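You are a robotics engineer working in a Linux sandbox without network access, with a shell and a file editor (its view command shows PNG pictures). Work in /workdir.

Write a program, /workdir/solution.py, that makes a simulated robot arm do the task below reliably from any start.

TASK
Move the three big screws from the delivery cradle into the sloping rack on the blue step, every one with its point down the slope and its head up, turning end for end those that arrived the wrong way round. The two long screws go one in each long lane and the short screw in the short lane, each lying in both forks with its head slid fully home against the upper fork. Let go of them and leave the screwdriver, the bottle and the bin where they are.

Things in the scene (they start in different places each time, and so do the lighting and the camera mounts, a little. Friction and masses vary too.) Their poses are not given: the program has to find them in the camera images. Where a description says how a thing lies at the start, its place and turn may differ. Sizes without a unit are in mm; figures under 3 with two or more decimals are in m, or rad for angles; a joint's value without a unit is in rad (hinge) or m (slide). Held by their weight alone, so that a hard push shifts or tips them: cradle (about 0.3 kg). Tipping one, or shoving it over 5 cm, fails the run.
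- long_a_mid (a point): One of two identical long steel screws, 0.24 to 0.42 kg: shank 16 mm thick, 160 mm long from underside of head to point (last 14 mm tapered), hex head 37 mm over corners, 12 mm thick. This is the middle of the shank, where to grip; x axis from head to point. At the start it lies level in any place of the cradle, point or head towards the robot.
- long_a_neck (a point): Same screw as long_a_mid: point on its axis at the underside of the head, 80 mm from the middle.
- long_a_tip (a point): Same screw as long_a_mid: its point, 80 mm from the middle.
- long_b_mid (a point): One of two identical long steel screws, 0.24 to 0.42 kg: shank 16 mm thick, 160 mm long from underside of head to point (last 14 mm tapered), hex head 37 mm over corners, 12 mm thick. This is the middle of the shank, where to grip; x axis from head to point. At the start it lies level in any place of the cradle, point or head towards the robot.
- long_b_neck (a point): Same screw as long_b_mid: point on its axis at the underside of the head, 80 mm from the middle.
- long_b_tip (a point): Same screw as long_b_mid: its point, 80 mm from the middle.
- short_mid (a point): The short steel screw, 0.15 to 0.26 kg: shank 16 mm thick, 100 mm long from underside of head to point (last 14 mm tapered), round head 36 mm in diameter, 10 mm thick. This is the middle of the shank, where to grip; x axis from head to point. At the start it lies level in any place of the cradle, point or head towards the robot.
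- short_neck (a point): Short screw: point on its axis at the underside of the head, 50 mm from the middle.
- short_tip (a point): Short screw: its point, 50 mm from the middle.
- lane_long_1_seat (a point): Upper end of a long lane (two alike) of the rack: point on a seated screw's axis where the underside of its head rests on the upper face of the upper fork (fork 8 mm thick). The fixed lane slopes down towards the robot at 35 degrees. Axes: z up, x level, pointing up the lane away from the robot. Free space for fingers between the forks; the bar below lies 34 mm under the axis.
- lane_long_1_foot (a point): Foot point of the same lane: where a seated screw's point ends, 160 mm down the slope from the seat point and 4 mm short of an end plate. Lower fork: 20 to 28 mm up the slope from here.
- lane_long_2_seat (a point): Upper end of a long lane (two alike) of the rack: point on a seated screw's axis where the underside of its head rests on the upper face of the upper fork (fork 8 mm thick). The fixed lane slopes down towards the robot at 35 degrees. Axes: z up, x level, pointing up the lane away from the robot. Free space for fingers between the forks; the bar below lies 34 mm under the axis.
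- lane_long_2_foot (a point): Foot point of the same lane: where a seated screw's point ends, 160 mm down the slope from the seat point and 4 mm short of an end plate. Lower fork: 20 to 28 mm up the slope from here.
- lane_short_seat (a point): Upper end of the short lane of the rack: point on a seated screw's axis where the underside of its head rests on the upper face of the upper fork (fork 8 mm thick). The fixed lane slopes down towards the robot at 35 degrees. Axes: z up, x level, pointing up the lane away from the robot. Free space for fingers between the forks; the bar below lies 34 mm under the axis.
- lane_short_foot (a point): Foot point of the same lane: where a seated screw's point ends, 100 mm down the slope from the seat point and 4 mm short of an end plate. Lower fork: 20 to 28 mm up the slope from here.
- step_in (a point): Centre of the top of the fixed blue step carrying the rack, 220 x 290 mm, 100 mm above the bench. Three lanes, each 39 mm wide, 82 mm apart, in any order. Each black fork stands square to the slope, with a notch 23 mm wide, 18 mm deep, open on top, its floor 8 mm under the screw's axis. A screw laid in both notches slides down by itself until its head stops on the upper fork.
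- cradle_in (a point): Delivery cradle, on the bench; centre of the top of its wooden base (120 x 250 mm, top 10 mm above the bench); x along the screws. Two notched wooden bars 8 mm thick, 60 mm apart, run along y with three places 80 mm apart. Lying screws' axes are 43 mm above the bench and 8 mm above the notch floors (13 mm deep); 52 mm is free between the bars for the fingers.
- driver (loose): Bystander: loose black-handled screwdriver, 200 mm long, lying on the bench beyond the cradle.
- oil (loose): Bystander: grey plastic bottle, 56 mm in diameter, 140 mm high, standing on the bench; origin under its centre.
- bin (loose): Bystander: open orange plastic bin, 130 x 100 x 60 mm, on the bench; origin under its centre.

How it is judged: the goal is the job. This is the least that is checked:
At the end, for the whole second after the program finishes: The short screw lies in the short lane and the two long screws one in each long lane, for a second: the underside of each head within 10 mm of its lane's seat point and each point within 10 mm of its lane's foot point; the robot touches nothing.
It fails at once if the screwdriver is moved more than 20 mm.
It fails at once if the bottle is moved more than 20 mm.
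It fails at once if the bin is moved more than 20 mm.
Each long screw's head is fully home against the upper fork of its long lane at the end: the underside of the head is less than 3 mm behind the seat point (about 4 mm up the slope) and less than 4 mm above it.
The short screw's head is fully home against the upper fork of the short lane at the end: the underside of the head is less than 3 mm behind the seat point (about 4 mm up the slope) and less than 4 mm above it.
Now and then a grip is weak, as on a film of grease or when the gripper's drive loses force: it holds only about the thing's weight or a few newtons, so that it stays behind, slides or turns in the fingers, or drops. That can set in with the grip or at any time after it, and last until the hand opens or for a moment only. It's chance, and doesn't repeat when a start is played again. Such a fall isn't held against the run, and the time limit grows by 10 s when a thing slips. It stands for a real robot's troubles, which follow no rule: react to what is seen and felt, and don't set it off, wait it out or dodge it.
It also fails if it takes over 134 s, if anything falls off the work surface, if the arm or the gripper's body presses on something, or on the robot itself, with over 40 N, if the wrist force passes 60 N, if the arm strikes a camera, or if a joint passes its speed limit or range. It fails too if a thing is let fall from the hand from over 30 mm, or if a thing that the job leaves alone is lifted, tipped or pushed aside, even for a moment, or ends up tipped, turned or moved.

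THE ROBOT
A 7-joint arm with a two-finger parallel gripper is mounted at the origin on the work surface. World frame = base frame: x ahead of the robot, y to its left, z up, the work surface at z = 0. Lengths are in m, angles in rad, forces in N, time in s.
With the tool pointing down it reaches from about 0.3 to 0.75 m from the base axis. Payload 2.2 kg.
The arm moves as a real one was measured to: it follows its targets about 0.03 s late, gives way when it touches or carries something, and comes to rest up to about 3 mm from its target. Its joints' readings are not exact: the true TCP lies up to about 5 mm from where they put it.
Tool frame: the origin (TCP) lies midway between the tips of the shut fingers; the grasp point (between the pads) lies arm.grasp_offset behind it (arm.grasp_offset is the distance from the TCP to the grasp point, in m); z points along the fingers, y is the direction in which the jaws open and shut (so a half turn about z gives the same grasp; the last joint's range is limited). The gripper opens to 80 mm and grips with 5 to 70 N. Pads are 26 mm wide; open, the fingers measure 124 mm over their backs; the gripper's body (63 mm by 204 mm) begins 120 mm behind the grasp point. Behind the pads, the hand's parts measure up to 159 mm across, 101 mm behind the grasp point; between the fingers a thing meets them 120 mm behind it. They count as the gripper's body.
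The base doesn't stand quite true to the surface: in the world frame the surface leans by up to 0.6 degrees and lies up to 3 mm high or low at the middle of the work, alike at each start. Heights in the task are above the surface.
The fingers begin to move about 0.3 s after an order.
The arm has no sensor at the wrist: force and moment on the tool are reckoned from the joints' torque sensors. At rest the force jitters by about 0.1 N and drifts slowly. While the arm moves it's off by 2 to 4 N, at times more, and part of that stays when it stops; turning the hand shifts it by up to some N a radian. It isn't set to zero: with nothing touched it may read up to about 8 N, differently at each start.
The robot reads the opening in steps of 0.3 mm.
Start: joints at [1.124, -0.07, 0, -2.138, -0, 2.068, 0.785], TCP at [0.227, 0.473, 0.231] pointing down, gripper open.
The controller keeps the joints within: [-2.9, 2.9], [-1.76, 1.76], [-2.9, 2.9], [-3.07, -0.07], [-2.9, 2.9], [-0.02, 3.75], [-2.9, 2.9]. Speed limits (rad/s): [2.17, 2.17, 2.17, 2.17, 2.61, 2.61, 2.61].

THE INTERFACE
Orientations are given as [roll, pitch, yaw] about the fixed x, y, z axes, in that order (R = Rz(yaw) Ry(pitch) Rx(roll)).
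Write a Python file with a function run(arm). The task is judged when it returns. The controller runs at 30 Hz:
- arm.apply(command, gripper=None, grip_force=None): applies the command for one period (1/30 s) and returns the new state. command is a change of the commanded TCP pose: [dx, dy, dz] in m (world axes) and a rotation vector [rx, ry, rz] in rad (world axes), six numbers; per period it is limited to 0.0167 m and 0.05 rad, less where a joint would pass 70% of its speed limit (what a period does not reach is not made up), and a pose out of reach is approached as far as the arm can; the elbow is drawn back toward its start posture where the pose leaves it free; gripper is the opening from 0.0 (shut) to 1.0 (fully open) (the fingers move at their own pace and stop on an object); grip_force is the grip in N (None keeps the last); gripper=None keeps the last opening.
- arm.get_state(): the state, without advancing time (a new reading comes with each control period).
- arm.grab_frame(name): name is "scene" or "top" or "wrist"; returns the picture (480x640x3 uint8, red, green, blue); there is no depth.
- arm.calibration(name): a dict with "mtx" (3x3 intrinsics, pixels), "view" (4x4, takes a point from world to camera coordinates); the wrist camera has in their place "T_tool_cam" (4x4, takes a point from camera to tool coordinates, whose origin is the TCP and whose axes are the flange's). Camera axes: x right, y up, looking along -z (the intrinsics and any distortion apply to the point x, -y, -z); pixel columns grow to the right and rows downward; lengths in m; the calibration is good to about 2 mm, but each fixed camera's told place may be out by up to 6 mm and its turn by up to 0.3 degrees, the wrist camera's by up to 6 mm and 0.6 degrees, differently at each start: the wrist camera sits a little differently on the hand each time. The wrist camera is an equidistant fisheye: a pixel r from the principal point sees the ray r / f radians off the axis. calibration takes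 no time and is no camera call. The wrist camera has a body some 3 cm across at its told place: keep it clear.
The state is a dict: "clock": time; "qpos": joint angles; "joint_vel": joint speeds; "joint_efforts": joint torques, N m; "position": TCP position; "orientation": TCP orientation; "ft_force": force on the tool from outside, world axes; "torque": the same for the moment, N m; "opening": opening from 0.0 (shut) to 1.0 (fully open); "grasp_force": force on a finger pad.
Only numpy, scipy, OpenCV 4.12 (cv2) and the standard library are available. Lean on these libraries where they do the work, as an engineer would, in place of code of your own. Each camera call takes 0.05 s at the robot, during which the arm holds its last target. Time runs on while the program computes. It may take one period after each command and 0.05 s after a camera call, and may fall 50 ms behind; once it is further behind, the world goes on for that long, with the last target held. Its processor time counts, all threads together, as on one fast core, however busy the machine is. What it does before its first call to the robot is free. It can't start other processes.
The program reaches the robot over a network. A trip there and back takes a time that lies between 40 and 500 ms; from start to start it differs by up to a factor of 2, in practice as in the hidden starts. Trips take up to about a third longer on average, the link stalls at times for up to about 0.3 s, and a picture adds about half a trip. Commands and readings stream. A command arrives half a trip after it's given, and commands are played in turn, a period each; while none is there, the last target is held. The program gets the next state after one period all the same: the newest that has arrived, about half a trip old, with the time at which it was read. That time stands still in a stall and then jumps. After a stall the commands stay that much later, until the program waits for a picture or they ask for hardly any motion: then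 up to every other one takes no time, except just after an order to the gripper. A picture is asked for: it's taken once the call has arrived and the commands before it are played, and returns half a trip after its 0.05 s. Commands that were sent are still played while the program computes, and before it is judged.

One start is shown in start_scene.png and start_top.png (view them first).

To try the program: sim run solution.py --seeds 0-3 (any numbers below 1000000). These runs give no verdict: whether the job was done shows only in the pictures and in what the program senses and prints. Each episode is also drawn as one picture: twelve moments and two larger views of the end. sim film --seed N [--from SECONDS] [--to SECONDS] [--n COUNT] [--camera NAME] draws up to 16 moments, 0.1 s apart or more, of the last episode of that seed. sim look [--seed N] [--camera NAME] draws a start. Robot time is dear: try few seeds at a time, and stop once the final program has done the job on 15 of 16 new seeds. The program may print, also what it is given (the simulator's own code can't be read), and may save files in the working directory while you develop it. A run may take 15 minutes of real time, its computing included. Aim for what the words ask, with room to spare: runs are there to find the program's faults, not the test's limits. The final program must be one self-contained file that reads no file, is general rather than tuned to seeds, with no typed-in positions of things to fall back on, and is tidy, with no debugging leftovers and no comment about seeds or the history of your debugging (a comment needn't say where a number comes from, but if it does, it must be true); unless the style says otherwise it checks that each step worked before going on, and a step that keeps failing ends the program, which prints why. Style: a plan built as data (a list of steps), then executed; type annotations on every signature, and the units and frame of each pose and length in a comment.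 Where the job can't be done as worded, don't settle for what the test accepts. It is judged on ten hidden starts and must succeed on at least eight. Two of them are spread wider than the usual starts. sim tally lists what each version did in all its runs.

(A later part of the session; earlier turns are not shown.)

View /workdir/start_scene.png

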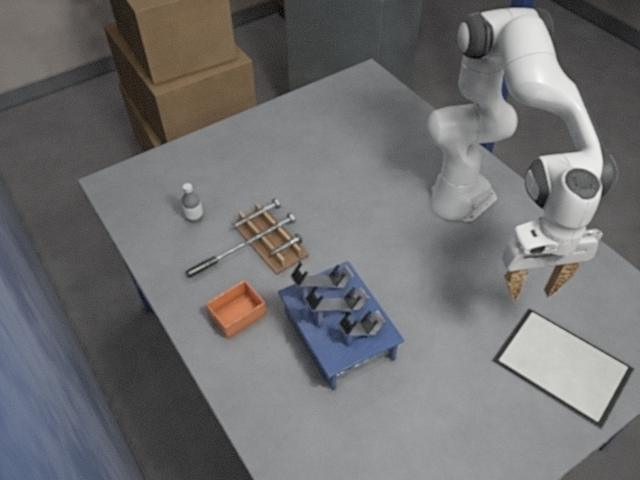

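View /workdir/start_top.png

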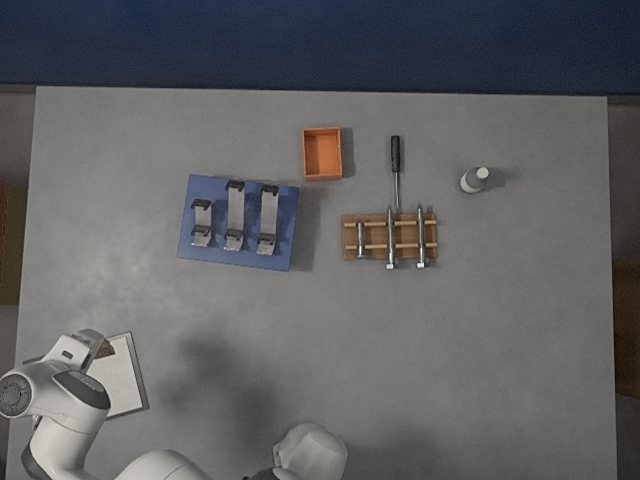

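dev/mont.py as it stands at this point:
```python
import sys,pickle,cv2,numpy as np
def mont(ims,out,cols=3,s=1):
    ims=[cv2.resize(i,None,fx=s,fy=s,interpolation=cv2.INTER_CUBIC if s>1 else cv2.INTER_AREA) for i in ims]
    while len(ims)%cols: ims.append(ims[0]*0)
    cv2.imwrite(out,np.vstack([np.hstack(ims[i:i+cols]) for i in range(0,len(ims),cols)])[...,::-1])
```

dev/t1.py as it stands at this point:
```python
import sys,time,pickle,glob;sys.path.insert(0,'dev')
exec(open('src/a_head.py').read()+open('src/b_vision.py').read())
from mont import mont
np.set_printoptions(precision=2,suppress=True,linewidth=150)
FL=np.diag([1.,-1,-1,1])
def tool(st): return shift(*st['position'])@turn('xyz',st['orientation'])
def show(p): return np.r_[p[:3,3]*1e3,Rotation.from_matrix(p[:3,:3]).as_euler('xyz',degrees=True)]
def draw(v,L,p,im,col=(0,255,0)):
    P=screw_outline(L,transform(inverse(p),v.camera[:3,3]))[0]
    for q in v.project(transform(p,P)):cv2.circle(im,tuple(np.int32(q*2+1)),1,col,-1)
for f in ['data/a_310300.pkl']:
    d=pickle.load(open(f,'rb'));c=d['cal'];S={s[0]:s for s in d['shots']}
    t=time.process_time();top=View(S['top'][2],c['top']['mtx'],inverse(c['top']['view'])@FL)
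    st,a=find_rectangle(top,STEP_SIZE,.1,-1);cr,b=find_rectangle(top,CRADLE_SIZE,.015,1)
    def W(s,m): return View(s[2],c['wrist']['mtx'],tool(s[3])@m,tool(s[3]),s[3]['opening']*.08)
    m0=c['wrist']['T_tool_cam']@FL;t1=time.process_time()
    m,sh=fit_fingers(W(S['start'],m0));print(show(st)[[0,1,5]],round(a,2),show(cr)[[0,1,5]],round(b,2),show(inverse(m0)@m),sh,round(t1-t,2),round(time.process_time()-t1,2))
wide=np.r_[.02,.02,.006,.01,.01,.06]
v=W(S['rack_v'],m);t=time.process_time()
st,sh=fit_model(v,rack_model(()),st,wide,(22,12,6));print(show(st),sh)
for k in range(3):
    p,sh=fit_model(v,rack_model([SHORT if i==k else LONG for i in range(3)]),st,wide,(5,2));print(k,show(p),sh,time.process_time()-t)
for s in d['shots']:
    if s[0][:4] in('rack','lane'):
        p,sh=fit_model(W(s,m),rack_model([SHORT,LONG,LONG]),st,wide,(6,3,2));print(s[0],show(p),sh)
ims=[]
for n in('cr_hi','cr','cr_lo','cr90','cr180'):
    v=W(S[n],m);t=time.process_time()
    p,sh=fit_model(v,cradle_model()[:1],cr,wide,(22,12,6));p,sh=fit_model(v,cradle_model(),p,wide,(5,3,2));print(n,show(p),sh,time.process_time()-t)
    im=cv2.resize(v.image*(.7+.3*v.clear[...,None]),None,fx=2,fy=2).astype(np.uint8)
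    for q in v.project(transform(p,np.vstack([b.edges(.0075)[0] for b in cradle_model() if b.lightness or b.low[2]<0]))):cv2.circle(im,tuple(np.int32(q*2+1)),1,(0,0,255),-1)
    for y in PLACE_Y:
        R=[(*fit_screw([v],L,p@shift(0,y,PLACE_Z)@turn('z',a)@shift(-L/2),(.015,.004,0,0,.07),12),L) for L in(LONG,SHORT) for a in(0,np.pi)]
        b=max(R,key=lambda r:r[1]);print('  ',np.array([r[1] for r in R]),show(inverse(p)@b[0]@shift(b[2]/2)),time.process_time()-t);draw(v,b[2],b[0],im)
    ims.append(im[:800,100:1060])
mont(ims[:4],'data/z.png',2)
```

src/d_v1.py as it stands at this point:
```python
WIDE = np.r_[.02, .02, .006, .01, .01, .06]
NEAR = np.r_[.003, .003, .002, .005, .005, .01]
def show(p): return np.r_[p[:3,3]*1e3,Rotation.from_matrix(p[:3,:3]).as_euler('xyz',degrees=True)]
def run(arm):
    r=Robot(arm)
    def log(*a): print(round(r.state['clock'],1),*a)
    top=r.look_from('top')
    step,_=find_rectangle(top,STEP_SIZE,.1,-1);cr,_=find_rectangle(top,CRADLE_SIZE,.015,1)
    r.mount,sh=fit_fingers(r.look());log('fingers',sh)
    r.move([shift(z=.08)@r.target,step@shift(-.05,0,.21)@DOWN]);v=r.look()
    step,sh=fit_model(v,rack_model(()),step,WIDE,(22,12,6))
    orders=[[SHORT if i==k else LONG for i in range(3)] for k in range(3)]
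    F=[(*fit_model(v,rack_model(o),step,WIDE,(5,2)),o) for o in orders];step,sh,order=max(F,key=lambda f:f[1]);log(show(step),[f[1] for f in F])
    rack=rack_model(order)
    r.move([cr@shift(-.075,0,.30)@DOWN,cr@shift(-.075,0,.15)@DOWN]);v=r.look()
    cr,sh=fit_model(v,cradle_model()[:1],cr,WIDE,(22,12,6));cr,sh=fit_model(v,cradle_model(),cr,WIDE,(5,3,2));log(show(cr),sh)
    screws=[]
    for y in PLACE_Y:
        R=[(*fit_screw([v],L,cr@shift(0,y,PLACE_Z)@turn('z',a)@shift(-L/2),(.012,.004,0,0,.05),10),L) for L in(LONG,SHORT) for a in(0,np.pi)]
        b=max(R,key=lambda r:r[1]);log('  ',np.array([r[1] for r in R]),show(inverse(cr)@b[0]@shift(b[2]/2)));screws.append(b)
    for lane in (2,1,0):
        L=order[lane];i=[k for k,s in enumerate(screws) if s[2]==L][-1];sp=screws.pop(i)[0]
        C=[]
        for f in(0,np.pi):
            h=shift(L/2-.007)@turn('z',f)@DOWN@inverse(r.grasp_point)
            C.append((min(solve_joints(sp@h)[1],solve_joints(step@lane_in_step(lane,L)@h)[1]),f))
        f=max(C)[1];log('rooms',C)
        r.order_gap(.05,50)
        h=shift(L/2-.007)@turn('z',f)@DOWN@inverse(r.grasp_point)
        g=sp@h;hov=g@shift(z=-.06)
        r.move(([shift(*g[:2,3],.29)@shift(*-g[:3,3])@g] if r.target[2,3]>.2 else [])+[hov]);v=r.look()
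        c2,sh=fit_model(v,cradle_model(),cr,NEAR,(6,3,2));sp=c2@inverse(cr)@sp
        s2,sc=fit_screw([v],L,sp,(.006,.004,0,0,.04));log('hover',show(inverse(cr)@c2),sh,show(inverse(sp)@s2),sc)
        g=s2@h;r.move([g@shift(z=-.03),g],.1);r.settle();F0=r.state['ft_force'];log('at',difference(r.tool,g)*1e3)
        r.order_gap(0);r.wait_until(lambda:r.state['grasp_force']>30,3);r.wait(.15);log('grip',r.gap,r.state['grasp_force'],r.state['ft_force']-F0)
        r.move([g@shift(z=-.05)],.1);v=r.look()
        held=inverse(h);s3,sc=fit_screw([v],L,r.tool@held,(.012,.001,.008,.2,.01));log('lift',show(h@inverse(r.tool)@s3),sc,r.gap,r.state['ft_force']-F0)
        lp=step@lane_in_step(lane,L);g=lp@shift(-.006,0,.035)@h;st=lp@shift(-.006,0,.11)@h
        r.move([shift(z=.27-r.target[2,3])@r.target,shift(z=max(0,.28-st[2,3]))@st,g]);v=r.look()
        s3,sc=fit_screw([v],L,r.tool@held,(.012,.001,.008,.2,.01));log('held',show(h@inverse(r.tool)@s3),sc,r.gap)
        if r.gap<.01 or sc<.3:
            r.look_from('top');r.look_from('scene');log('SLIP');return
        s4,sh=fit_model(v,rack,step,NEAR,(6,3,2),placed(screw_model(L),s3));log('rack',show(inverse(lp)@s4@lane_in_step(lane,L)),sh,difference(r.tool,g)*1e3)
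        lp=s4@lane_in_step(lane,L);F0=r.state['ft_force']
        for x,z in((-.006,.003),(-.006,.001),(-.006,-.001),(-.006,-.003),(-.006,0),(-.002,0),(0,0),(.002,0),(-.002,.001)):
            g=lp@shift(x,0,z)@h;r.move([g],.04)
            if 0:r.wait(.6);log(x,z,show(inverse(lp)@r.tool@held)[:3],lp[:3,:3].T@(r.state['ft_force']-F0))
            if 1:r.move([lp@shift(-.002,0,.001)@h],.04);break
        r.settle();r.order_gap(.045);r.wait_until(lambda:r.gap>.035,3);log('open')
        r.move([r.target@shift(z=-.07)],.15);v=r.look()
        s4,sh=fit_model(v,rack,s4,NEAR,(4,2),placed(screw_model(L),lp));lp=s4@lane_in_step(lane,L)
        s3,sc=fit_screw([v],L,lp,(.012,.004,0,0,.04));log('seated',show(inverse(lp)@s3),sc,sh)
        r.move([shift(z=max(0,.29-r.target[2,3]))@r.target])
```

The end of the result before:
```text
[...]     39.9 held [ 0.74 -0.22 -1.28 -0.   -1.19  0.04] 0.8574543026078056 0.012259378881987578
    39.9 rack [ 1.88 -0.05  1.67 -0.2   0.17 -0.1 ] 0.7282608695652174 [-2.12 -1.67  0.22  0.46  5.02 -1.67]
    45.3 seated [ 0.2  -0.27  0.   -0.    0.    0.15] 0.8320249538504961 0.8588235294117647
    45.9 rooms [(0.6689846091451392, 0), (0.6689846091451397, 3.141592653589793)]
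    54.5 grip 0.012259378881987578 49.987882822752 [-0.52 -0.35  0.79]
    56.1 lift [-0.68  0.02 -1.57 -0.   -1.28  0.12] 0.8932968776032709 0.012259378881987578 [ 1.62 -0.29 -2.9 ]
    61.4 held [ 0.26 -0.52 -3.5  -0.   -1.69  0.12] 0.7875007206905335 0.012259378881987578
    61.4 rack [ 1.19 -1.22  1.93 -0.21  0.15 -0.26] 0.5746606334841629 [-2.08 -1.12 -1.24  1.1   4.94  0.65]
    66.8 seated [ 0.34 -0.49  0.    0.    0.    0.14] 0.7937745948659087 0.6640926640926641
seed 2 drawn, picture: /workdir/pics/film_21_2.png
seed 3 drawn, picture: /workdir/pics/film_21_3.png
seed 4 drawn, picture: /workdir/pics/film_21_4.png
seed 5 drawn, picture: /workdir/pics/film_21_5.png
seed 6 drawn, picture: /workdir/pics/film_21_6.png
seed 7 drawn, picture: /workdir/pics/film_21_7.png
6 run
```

```bash
cd /workdir; python3 - <<'E'
import sys,glob,os;sys.path.insert(0,'dev')
from mont import *
I=[];J=[]
for t,ks in((575227,(5,6)),(562177,(13,14)),(575475,(5,6,9,10)),(572370,(5,6)),(551986,(5,6))):
    d=pickle.load(open(f'data/v1_{t}.pkl','rb'));S=d['shots']
    I+=[S[k][1][:,160:480] for k in ks]
    if len(S)>7 and len(J)<3 and S[7][0]=='wrist':J+=[S[7][1]]
a=np.vstack([np.hstack(I[:6]),np.hstack(I[6:]),np.hstack(J)])
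mont([a],'data/z.png',1,1)
E
```

View /workdir/data/z.png

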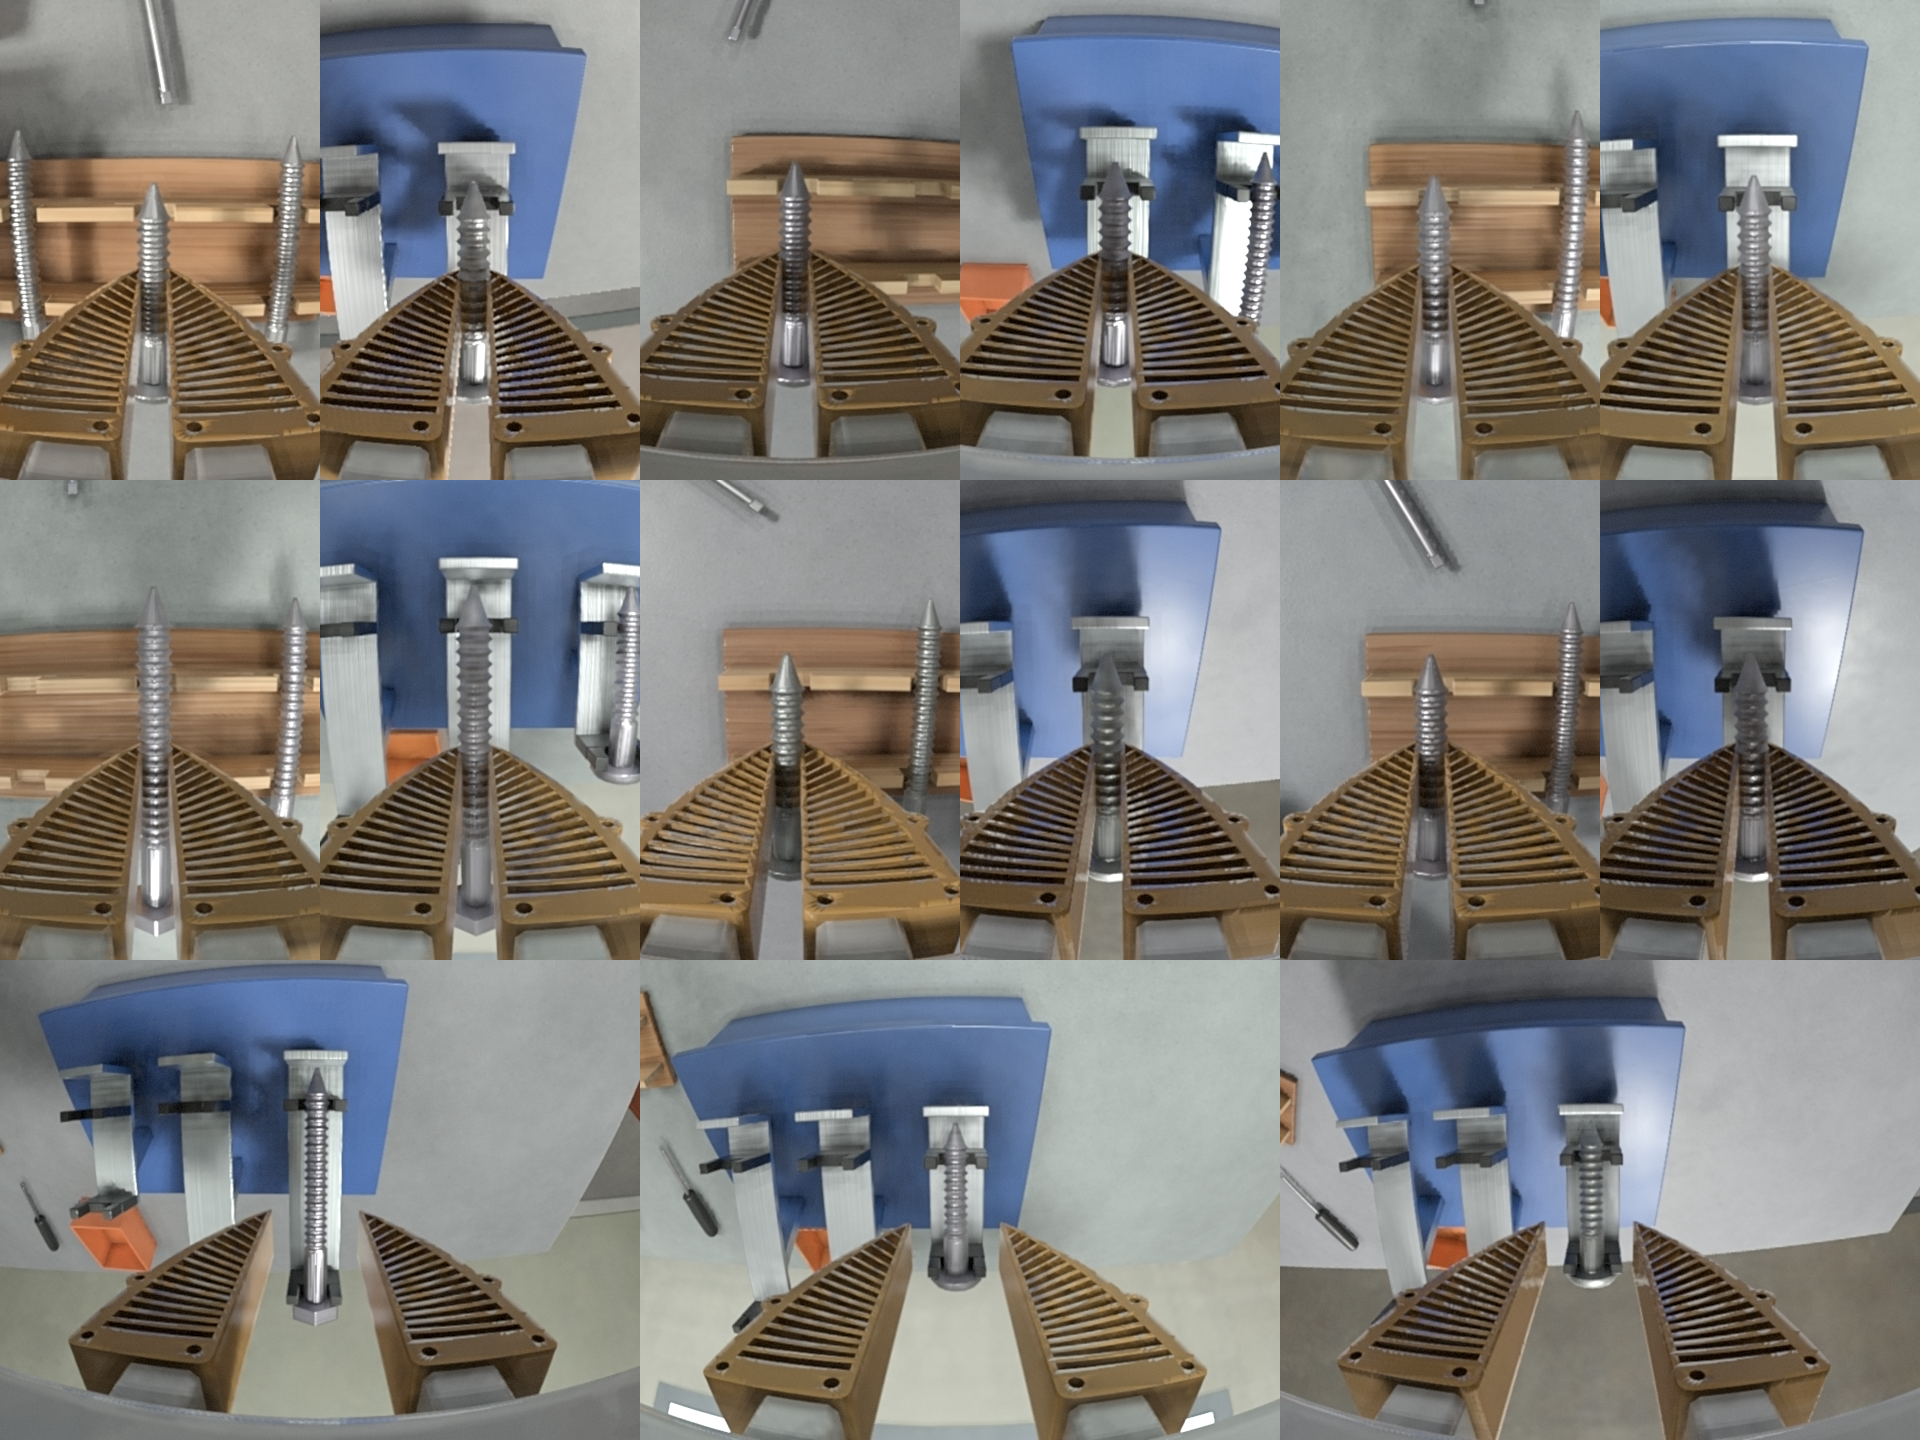

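```bash
cd /workdir; cat > dev/base.py <<'E'
import sys,time,pickle,glob;sys.path.insert(0,'dev')
exec(open('src/a_head.py').read()+open('src/b_vision.py').read()+open('src/c_motion.py').read())
from mont import mont
np.set_printoptions(precision=2,suppress=True,linewidth=170)
def tool(st): return shift(*st['position'])@turn('xyz',st['orientation'])
def show(p): return np.r_[p[:3,3]*1e3,Rotation.from_matrix(p[:3,:3]).as_euler('xyz',degrees=True)]
def draw(v,L,p,im,col=(0,255,0),k=2):
    P=screw_outline(L,transform(inverse(p),v.camera[:3,3]))[0]
    for q in v.project(transform(p,P)):cv2.circle(im,tuple(np.int32(q*k+(k-1)/2+.5)),k//2,col,-1)
def load(f):
    d=pickle.load(open(f,'rb'));c=d['cal'];m=c['wrist']['T_tool_cam']@DOWN
    def W(s): return View(s[1],c['wrist']['mtx'],tool(s[2])@m,tool(s[2]),s[2]['opening']*.08) if s[0]=='wrist' else View(s[1],c[s[0]]['mtx'],inverse(c[s[0]]['view'])@DOWN)
    m=fit_fingers(W(d['shots'][1]))[0]
    return [W(s) for s in d['shots']],d
WIDE = np.r_[.02, .02, .006, .01, .01, .06]
E
cat > dev/gt.py <<'E'
exec(open('dev/base.py').read())
out=[]
for f in sorted(glob.glob('data/v1_*')):
    V,d=load(f);cr=find_rectangle(V[0],CRADLE_SIZE,.015,1)[0];v=V[3]
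    cr=fit_model(v,cradle_model()[:1],cr,WIDE,(22,12,6))[0];cr=fit_model(v,cradle_model(),cr,WIDE,(5,3,2))[0]
    S=[max([(*fit_screw([v],L,cr@shift(0,y,PLACE_Z)@turn('z',a)@shift(-L/2),(.012,.004,0,0,.05),20),L) for L in(LONG,SHORT) for a in(0,np.pi)],key=lambda r:r[1]) for y in PLACE_Y]
    for p,sc,L in S: out.append(('cradle',v.__dict__,L,p))
    for k in(4,8,12):
        if k+2>=len(V) or V[k+2].tool is None:break
        p,_,L=min(S,key=lambda s:abs((inverse(s[0])@V[k].tool)[1,3]))
        f_=0 if p[:3,0]@V[k].tool[:3,0]>0 else np.pi
        held=inverse(shift(L/2-.007)@turn('z',f_)@DOWN@shift(z=.0189))
        out.append(('hover',V[k].__dict__,L,fit_screw([V[k]],L,p,(.006,.004,.002,0,.04))[0]))
        for j in(1,2): out.append(('held',V[k+j].__dict__,L,V[k+j].tool@held))
out=[(a,{k:b[k] for k in('image','matrix','camera','tool','gap')},c,e) for a,b,c,e in out]
pickle.dump(out,open('data/gt.pkl','wb'))
I=[]
for kind,vd,L,p in out:
    if kind!='hover':continue
    v=View(**vd);x=np.arange(-.02,.18,.0002);eye=transform(inverse(p),v.camera[:3,3]);P=np.outer(x,(1,0,0));P+=.007*unit((eye-P)*[0,1,1])
    g=sample(v.lightness,v.project(transform(p,P)));k=(x>.3*L)&(x<L-.02);ps=np.arange(.004,.008,.00002)
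    r=np.exp(2j*np.pi*x[k]/ps[:,None])@(g[k]-g[k].mean())/k.sum();b=abs(r).argmax();print(L,ps[b]*1e3,abs(r[b]),np.angle(r[b]))
    X,Y=np.meshgrid(x,np.arange(-.02,.02,.0002));I.append(np.dstack([sample(v.image[...,c],v.project(transform(p,np.dstack([X,Y,0*X])))) for c in range(3)]))
    for t in range(100,1000,50):I[-1][:8,t]=255
mont(I[:14],'data/z.png',2,1)
E
export OMP_NUM_THREADS=1; python3 dev/gt.py
```

View /workdir/data/z.png

```text
0.1 5.4600000000000035 3.6223484063469 1.8959424135954783
0.16 5.4600000000000035 1.5908946960617012 -1.7128334469295636
0.16 5.400000000000004 2.066099213468474 -1.0791679528984195
0.16 5.320000000000004 2.6548102408780827 1.4203503741011483
0.16 5.4600000000000035 2.4737084062247585 -1.1078797534909892
0.1 5.280000000000004 2.2545491365369634 -0.5334775781646386
0.16 5.440000000000004 5.887165643583019 0.9029550920458139
0.1 5.3800000000000034 4.29667042626055 -2.6549257567752687
0.16 5.4600000000000035 4.549394898369444 0.6816518532693849
0.1 5.440000000000004 2.3447406762722283 1.1208882703194611
0.16 5.4200000000000035 2.4954398961054216 -2.0347407157465685
0.16 5.400000000000004 2.0346200511242256 -1.1121239795294426
0.16 5.360000000000004 8.181885344358799 0.7588239136111037
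0.16 5.4200000000000035 2.655177128998603 -0.003413585852135805
0.1 5.4200000000000035 3.017001065285724 2.085577119774973
0.1 5.320000000000004 1.8649442466632085 -2.6653779458696225
0.1 5.440000000000004 10.920664288509526 2.875452256576859
0.16 5.4600000000000035 10.5567330061069 0.6147009665467109
0.16 5.4600000000000035 11.50987729093589 0.8813416237023597
0.16 5.440000000000004 12.158390978899 1.3126795252219101
0.1 5.4200000000000035 11.07382885257103 2.206643481009901
0.16 5.440000000000004 11.461949829444812 0.8152434225791266
```

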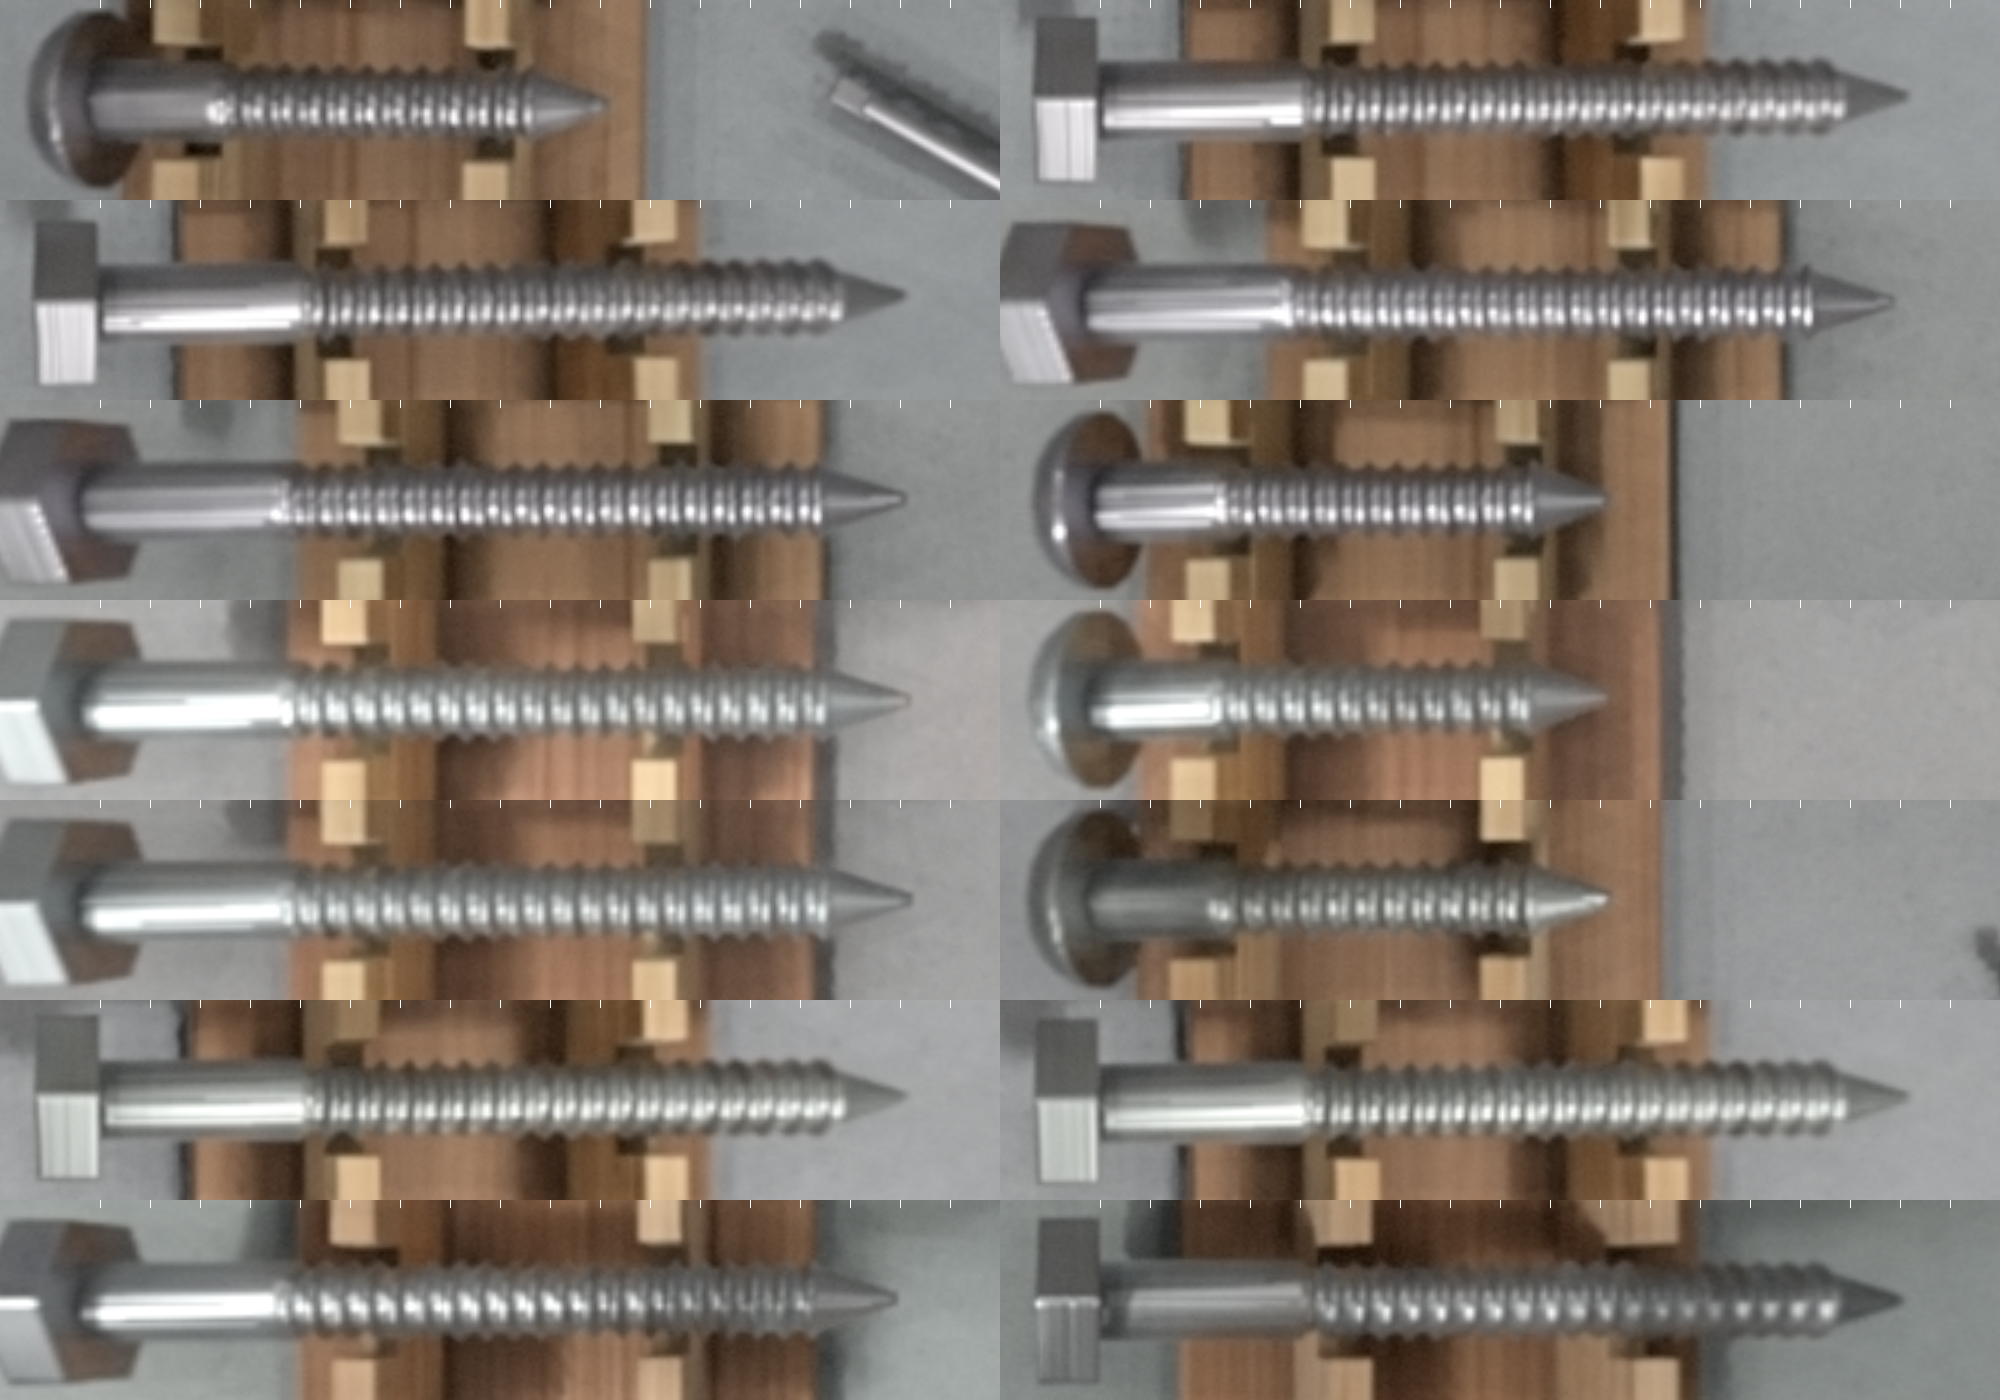

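```bash
cd /workdir; python3 - <<'E'
s=open('src/d_v1.py').read()
a=s.index("        r.move([g@shift(z=-.05)],.1);v=r.look()")
s=s[:a]+'''        r.move([g@shift(z=-.05)],.1);v=r.look()
        lp=step@lane_in_step(lane,L);g=lp@shift(-.006,0,.035)@h;st=lp@shift(-.006,0,.11)@h
        r.move([shift(z=.2-r.target[2,3])@r.target])
        r.order_gap(0,5);r.wait(1);log('weak',r.gap,r.state['grasp_force']);r.look()
        r.order_gap(.0165,5);r.wait(.1+.1*lane);r.order_gap(0,50);r.wait(1);log('weak2',r.gap,r.state['grasp_force']);r.look();r.look_from('scene')
        n=[0]
        def w():
            n[0]+=1
            if n[0]==(20,45,70)[lane]: r.order_gap(.03);log('drop',r.target[:3,3])
        r.move([shift(z=.27-r.target[2,3])@r.target,shift(z=max(0,.28-st[2,3]))@st],watch=w)
        r.order_gap(.08)
        r.move([shift(.45,0,.3)@DOWN]);r.look();r.look_from('scene')
'''
s=s.replace("        R=[(*fit","        R=[(*fit").replace("f=max(C)[1]","f=max(C,key=lambda c:min(c[0],.15)+c[1]*(.001 if lane!=1 else -.001))[1]")
open('dev/d_x.py','w').write(s)
E
(cat src/a_head.py src/b_vision.py src/c_motion.py dev/d_x.py dev/rec.py; echo "_TAG='x'") > dev/run.py; sim run dev/run.py --seeds 8-9 | grep -v -e ' open' -e ' at ' -e hover
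```

```text
seed 8: ran (68.29 s, 1.63 s of it while the program computed)
  peaks (forces smoothed over 0.04 s; joint_speed as a share of its limit): {'wrist_N': 8.32, 'joint_speed': 0.62}
  printed:
    tag 566692
    1.6 fingers 0.9
    4.8 [591.37 162.63  96.53  -0.14   0.07  12.88] [0.7605985037406484, 0.7686567164179104, 0.8985148514851485]
    7.8 [ 546.81 -166.36    8.68    0.06   -0.22   -1.88] 0.8582887700534759
    7.8    [0.82 0.42 0.12 0.5 ] [ -0.22 -80.28  33.    -0.     0.     0.01]
    7.8    [0.12 0.13 0.79 0.58] [-2.91  0.62 33.    0.    0.   -0.51]
    7.8    [0.82 0.5  0.25 0.4 ] [-3.23 80.85 33.    0.    0.   -0.46]
    7.8 rooms [(0.6061803311857319, 0), (0.2831993663204355, 3.141592653589793)]
    14.6 grip 0.012259378881987578 49.99696388840675 [-0.13  1.07 -0.16]
    17.9 weak 0.0140472049689441 4.999913647770882
    20.0 weak2 0.0005108074534161491 0.0
    23.7 drop [0.52 0.07 0.28]
    27.1 rooms [(0.5791312485655062, 0), (0.4251266488306338, 3.141592653589793)]
    32.5 grip 0.012259378881987578 49.99190077185631 [-0.3  -0.21 -0.15]
    35.9 weak 0.01455801242236025 4.998868703842163
    37.9 weak2 0.0005108074534161491 0.0
    40.6 drop [0.54 0.   0.27]
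    46.6 rooms [(0.05597313764317091, 0), (0.1422581797107667, 3.141592653589793)]
    54.6 grip 0.009705341614906833 49.99962955713272 [-0.93 -0.45  1.2 ]
    58.0 weak 0.014302608695652174 4.999758303165436
    59.8 weak2 0.0005108074534161491 0.0
    61.8 drop [ 0.54 -0.22  0.27]
seed 9: ran (71.79 s, 1.62 s of it while the program computed)
  peaks (forces smoothed over 0.04 s; joint_speed as a share of its limit): {'wrist_N': 7.28, 'joint_speed': 0.63}
  printed:
    tag 581581
    1.6 fingers 0.96
    4.5 [602.55 243.59  96.25  -0.2    0.16  23.64] [0.9008264462809917, 0.7527472527472527, 0.7329700272479565]
    8.2 [ 422.47 -313.79    8.21    0.01   -0.15  -16.88] 0.8736559139784946
    8.2    [0.75 0.39 0.05 0.32] [ -2.82 -80.95  33.     0.     0.     0.03]
    8.2    [0.94 0.36 0.12 0.46] [ 2.91  0.19 33.    0.    0.    0.07]
    8.2    [0.12 0.14 0.72 0.46] [ 2.8  79.16 33.    0.    0.    0.42]
    8.2 rooms [(0.6873190214761995, 0), (0.19386016494718694, 3.141592653589793)]
    15.1 grip 0.012259378881987578 49.97052803635597 [ 0.92  0.23 -0.39]
    18.5 weak 0.014302608695652174 4.999978691339493
    20.5 weak2 0.0005108074534161491 0.0
    24.1 drop [0.49 0.07 0.28]
    27.9 rooms [(0.41565721859586846, 0), (0.051210118237380975, 3.141592653589793)]
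    35.1 grip 0.012259378881987578 49.99229818582535 [ 0.28  0.32 -0.42]
    38.5 weak 0.014302608695652174 4.999992772936821
    40.5 weak2 0.0005108074534161491 0.0
    43.2 drop [ 0.45 -0.18  0.27]
    49.6 rooms [(-0.1977583760063486, 0), (0.33690997329087224, 3.141592653589793)]
    58.1 grip 0.012259378881987578 49.997564256191254 [ 0.62 -0.39  0.69]
    61.6 weak 0.0140472049689441 4.999904483556747
    63.6 weak2 0.0005108074534161491 0.0
    65.6 drop [ 0.45 -0.21  0.27]
seed 8 drawn, picture: /workdir/pics/film_23_8.png
seed 9 drawn, picture: /workdir/pics/film_23_9.png
2 run
```

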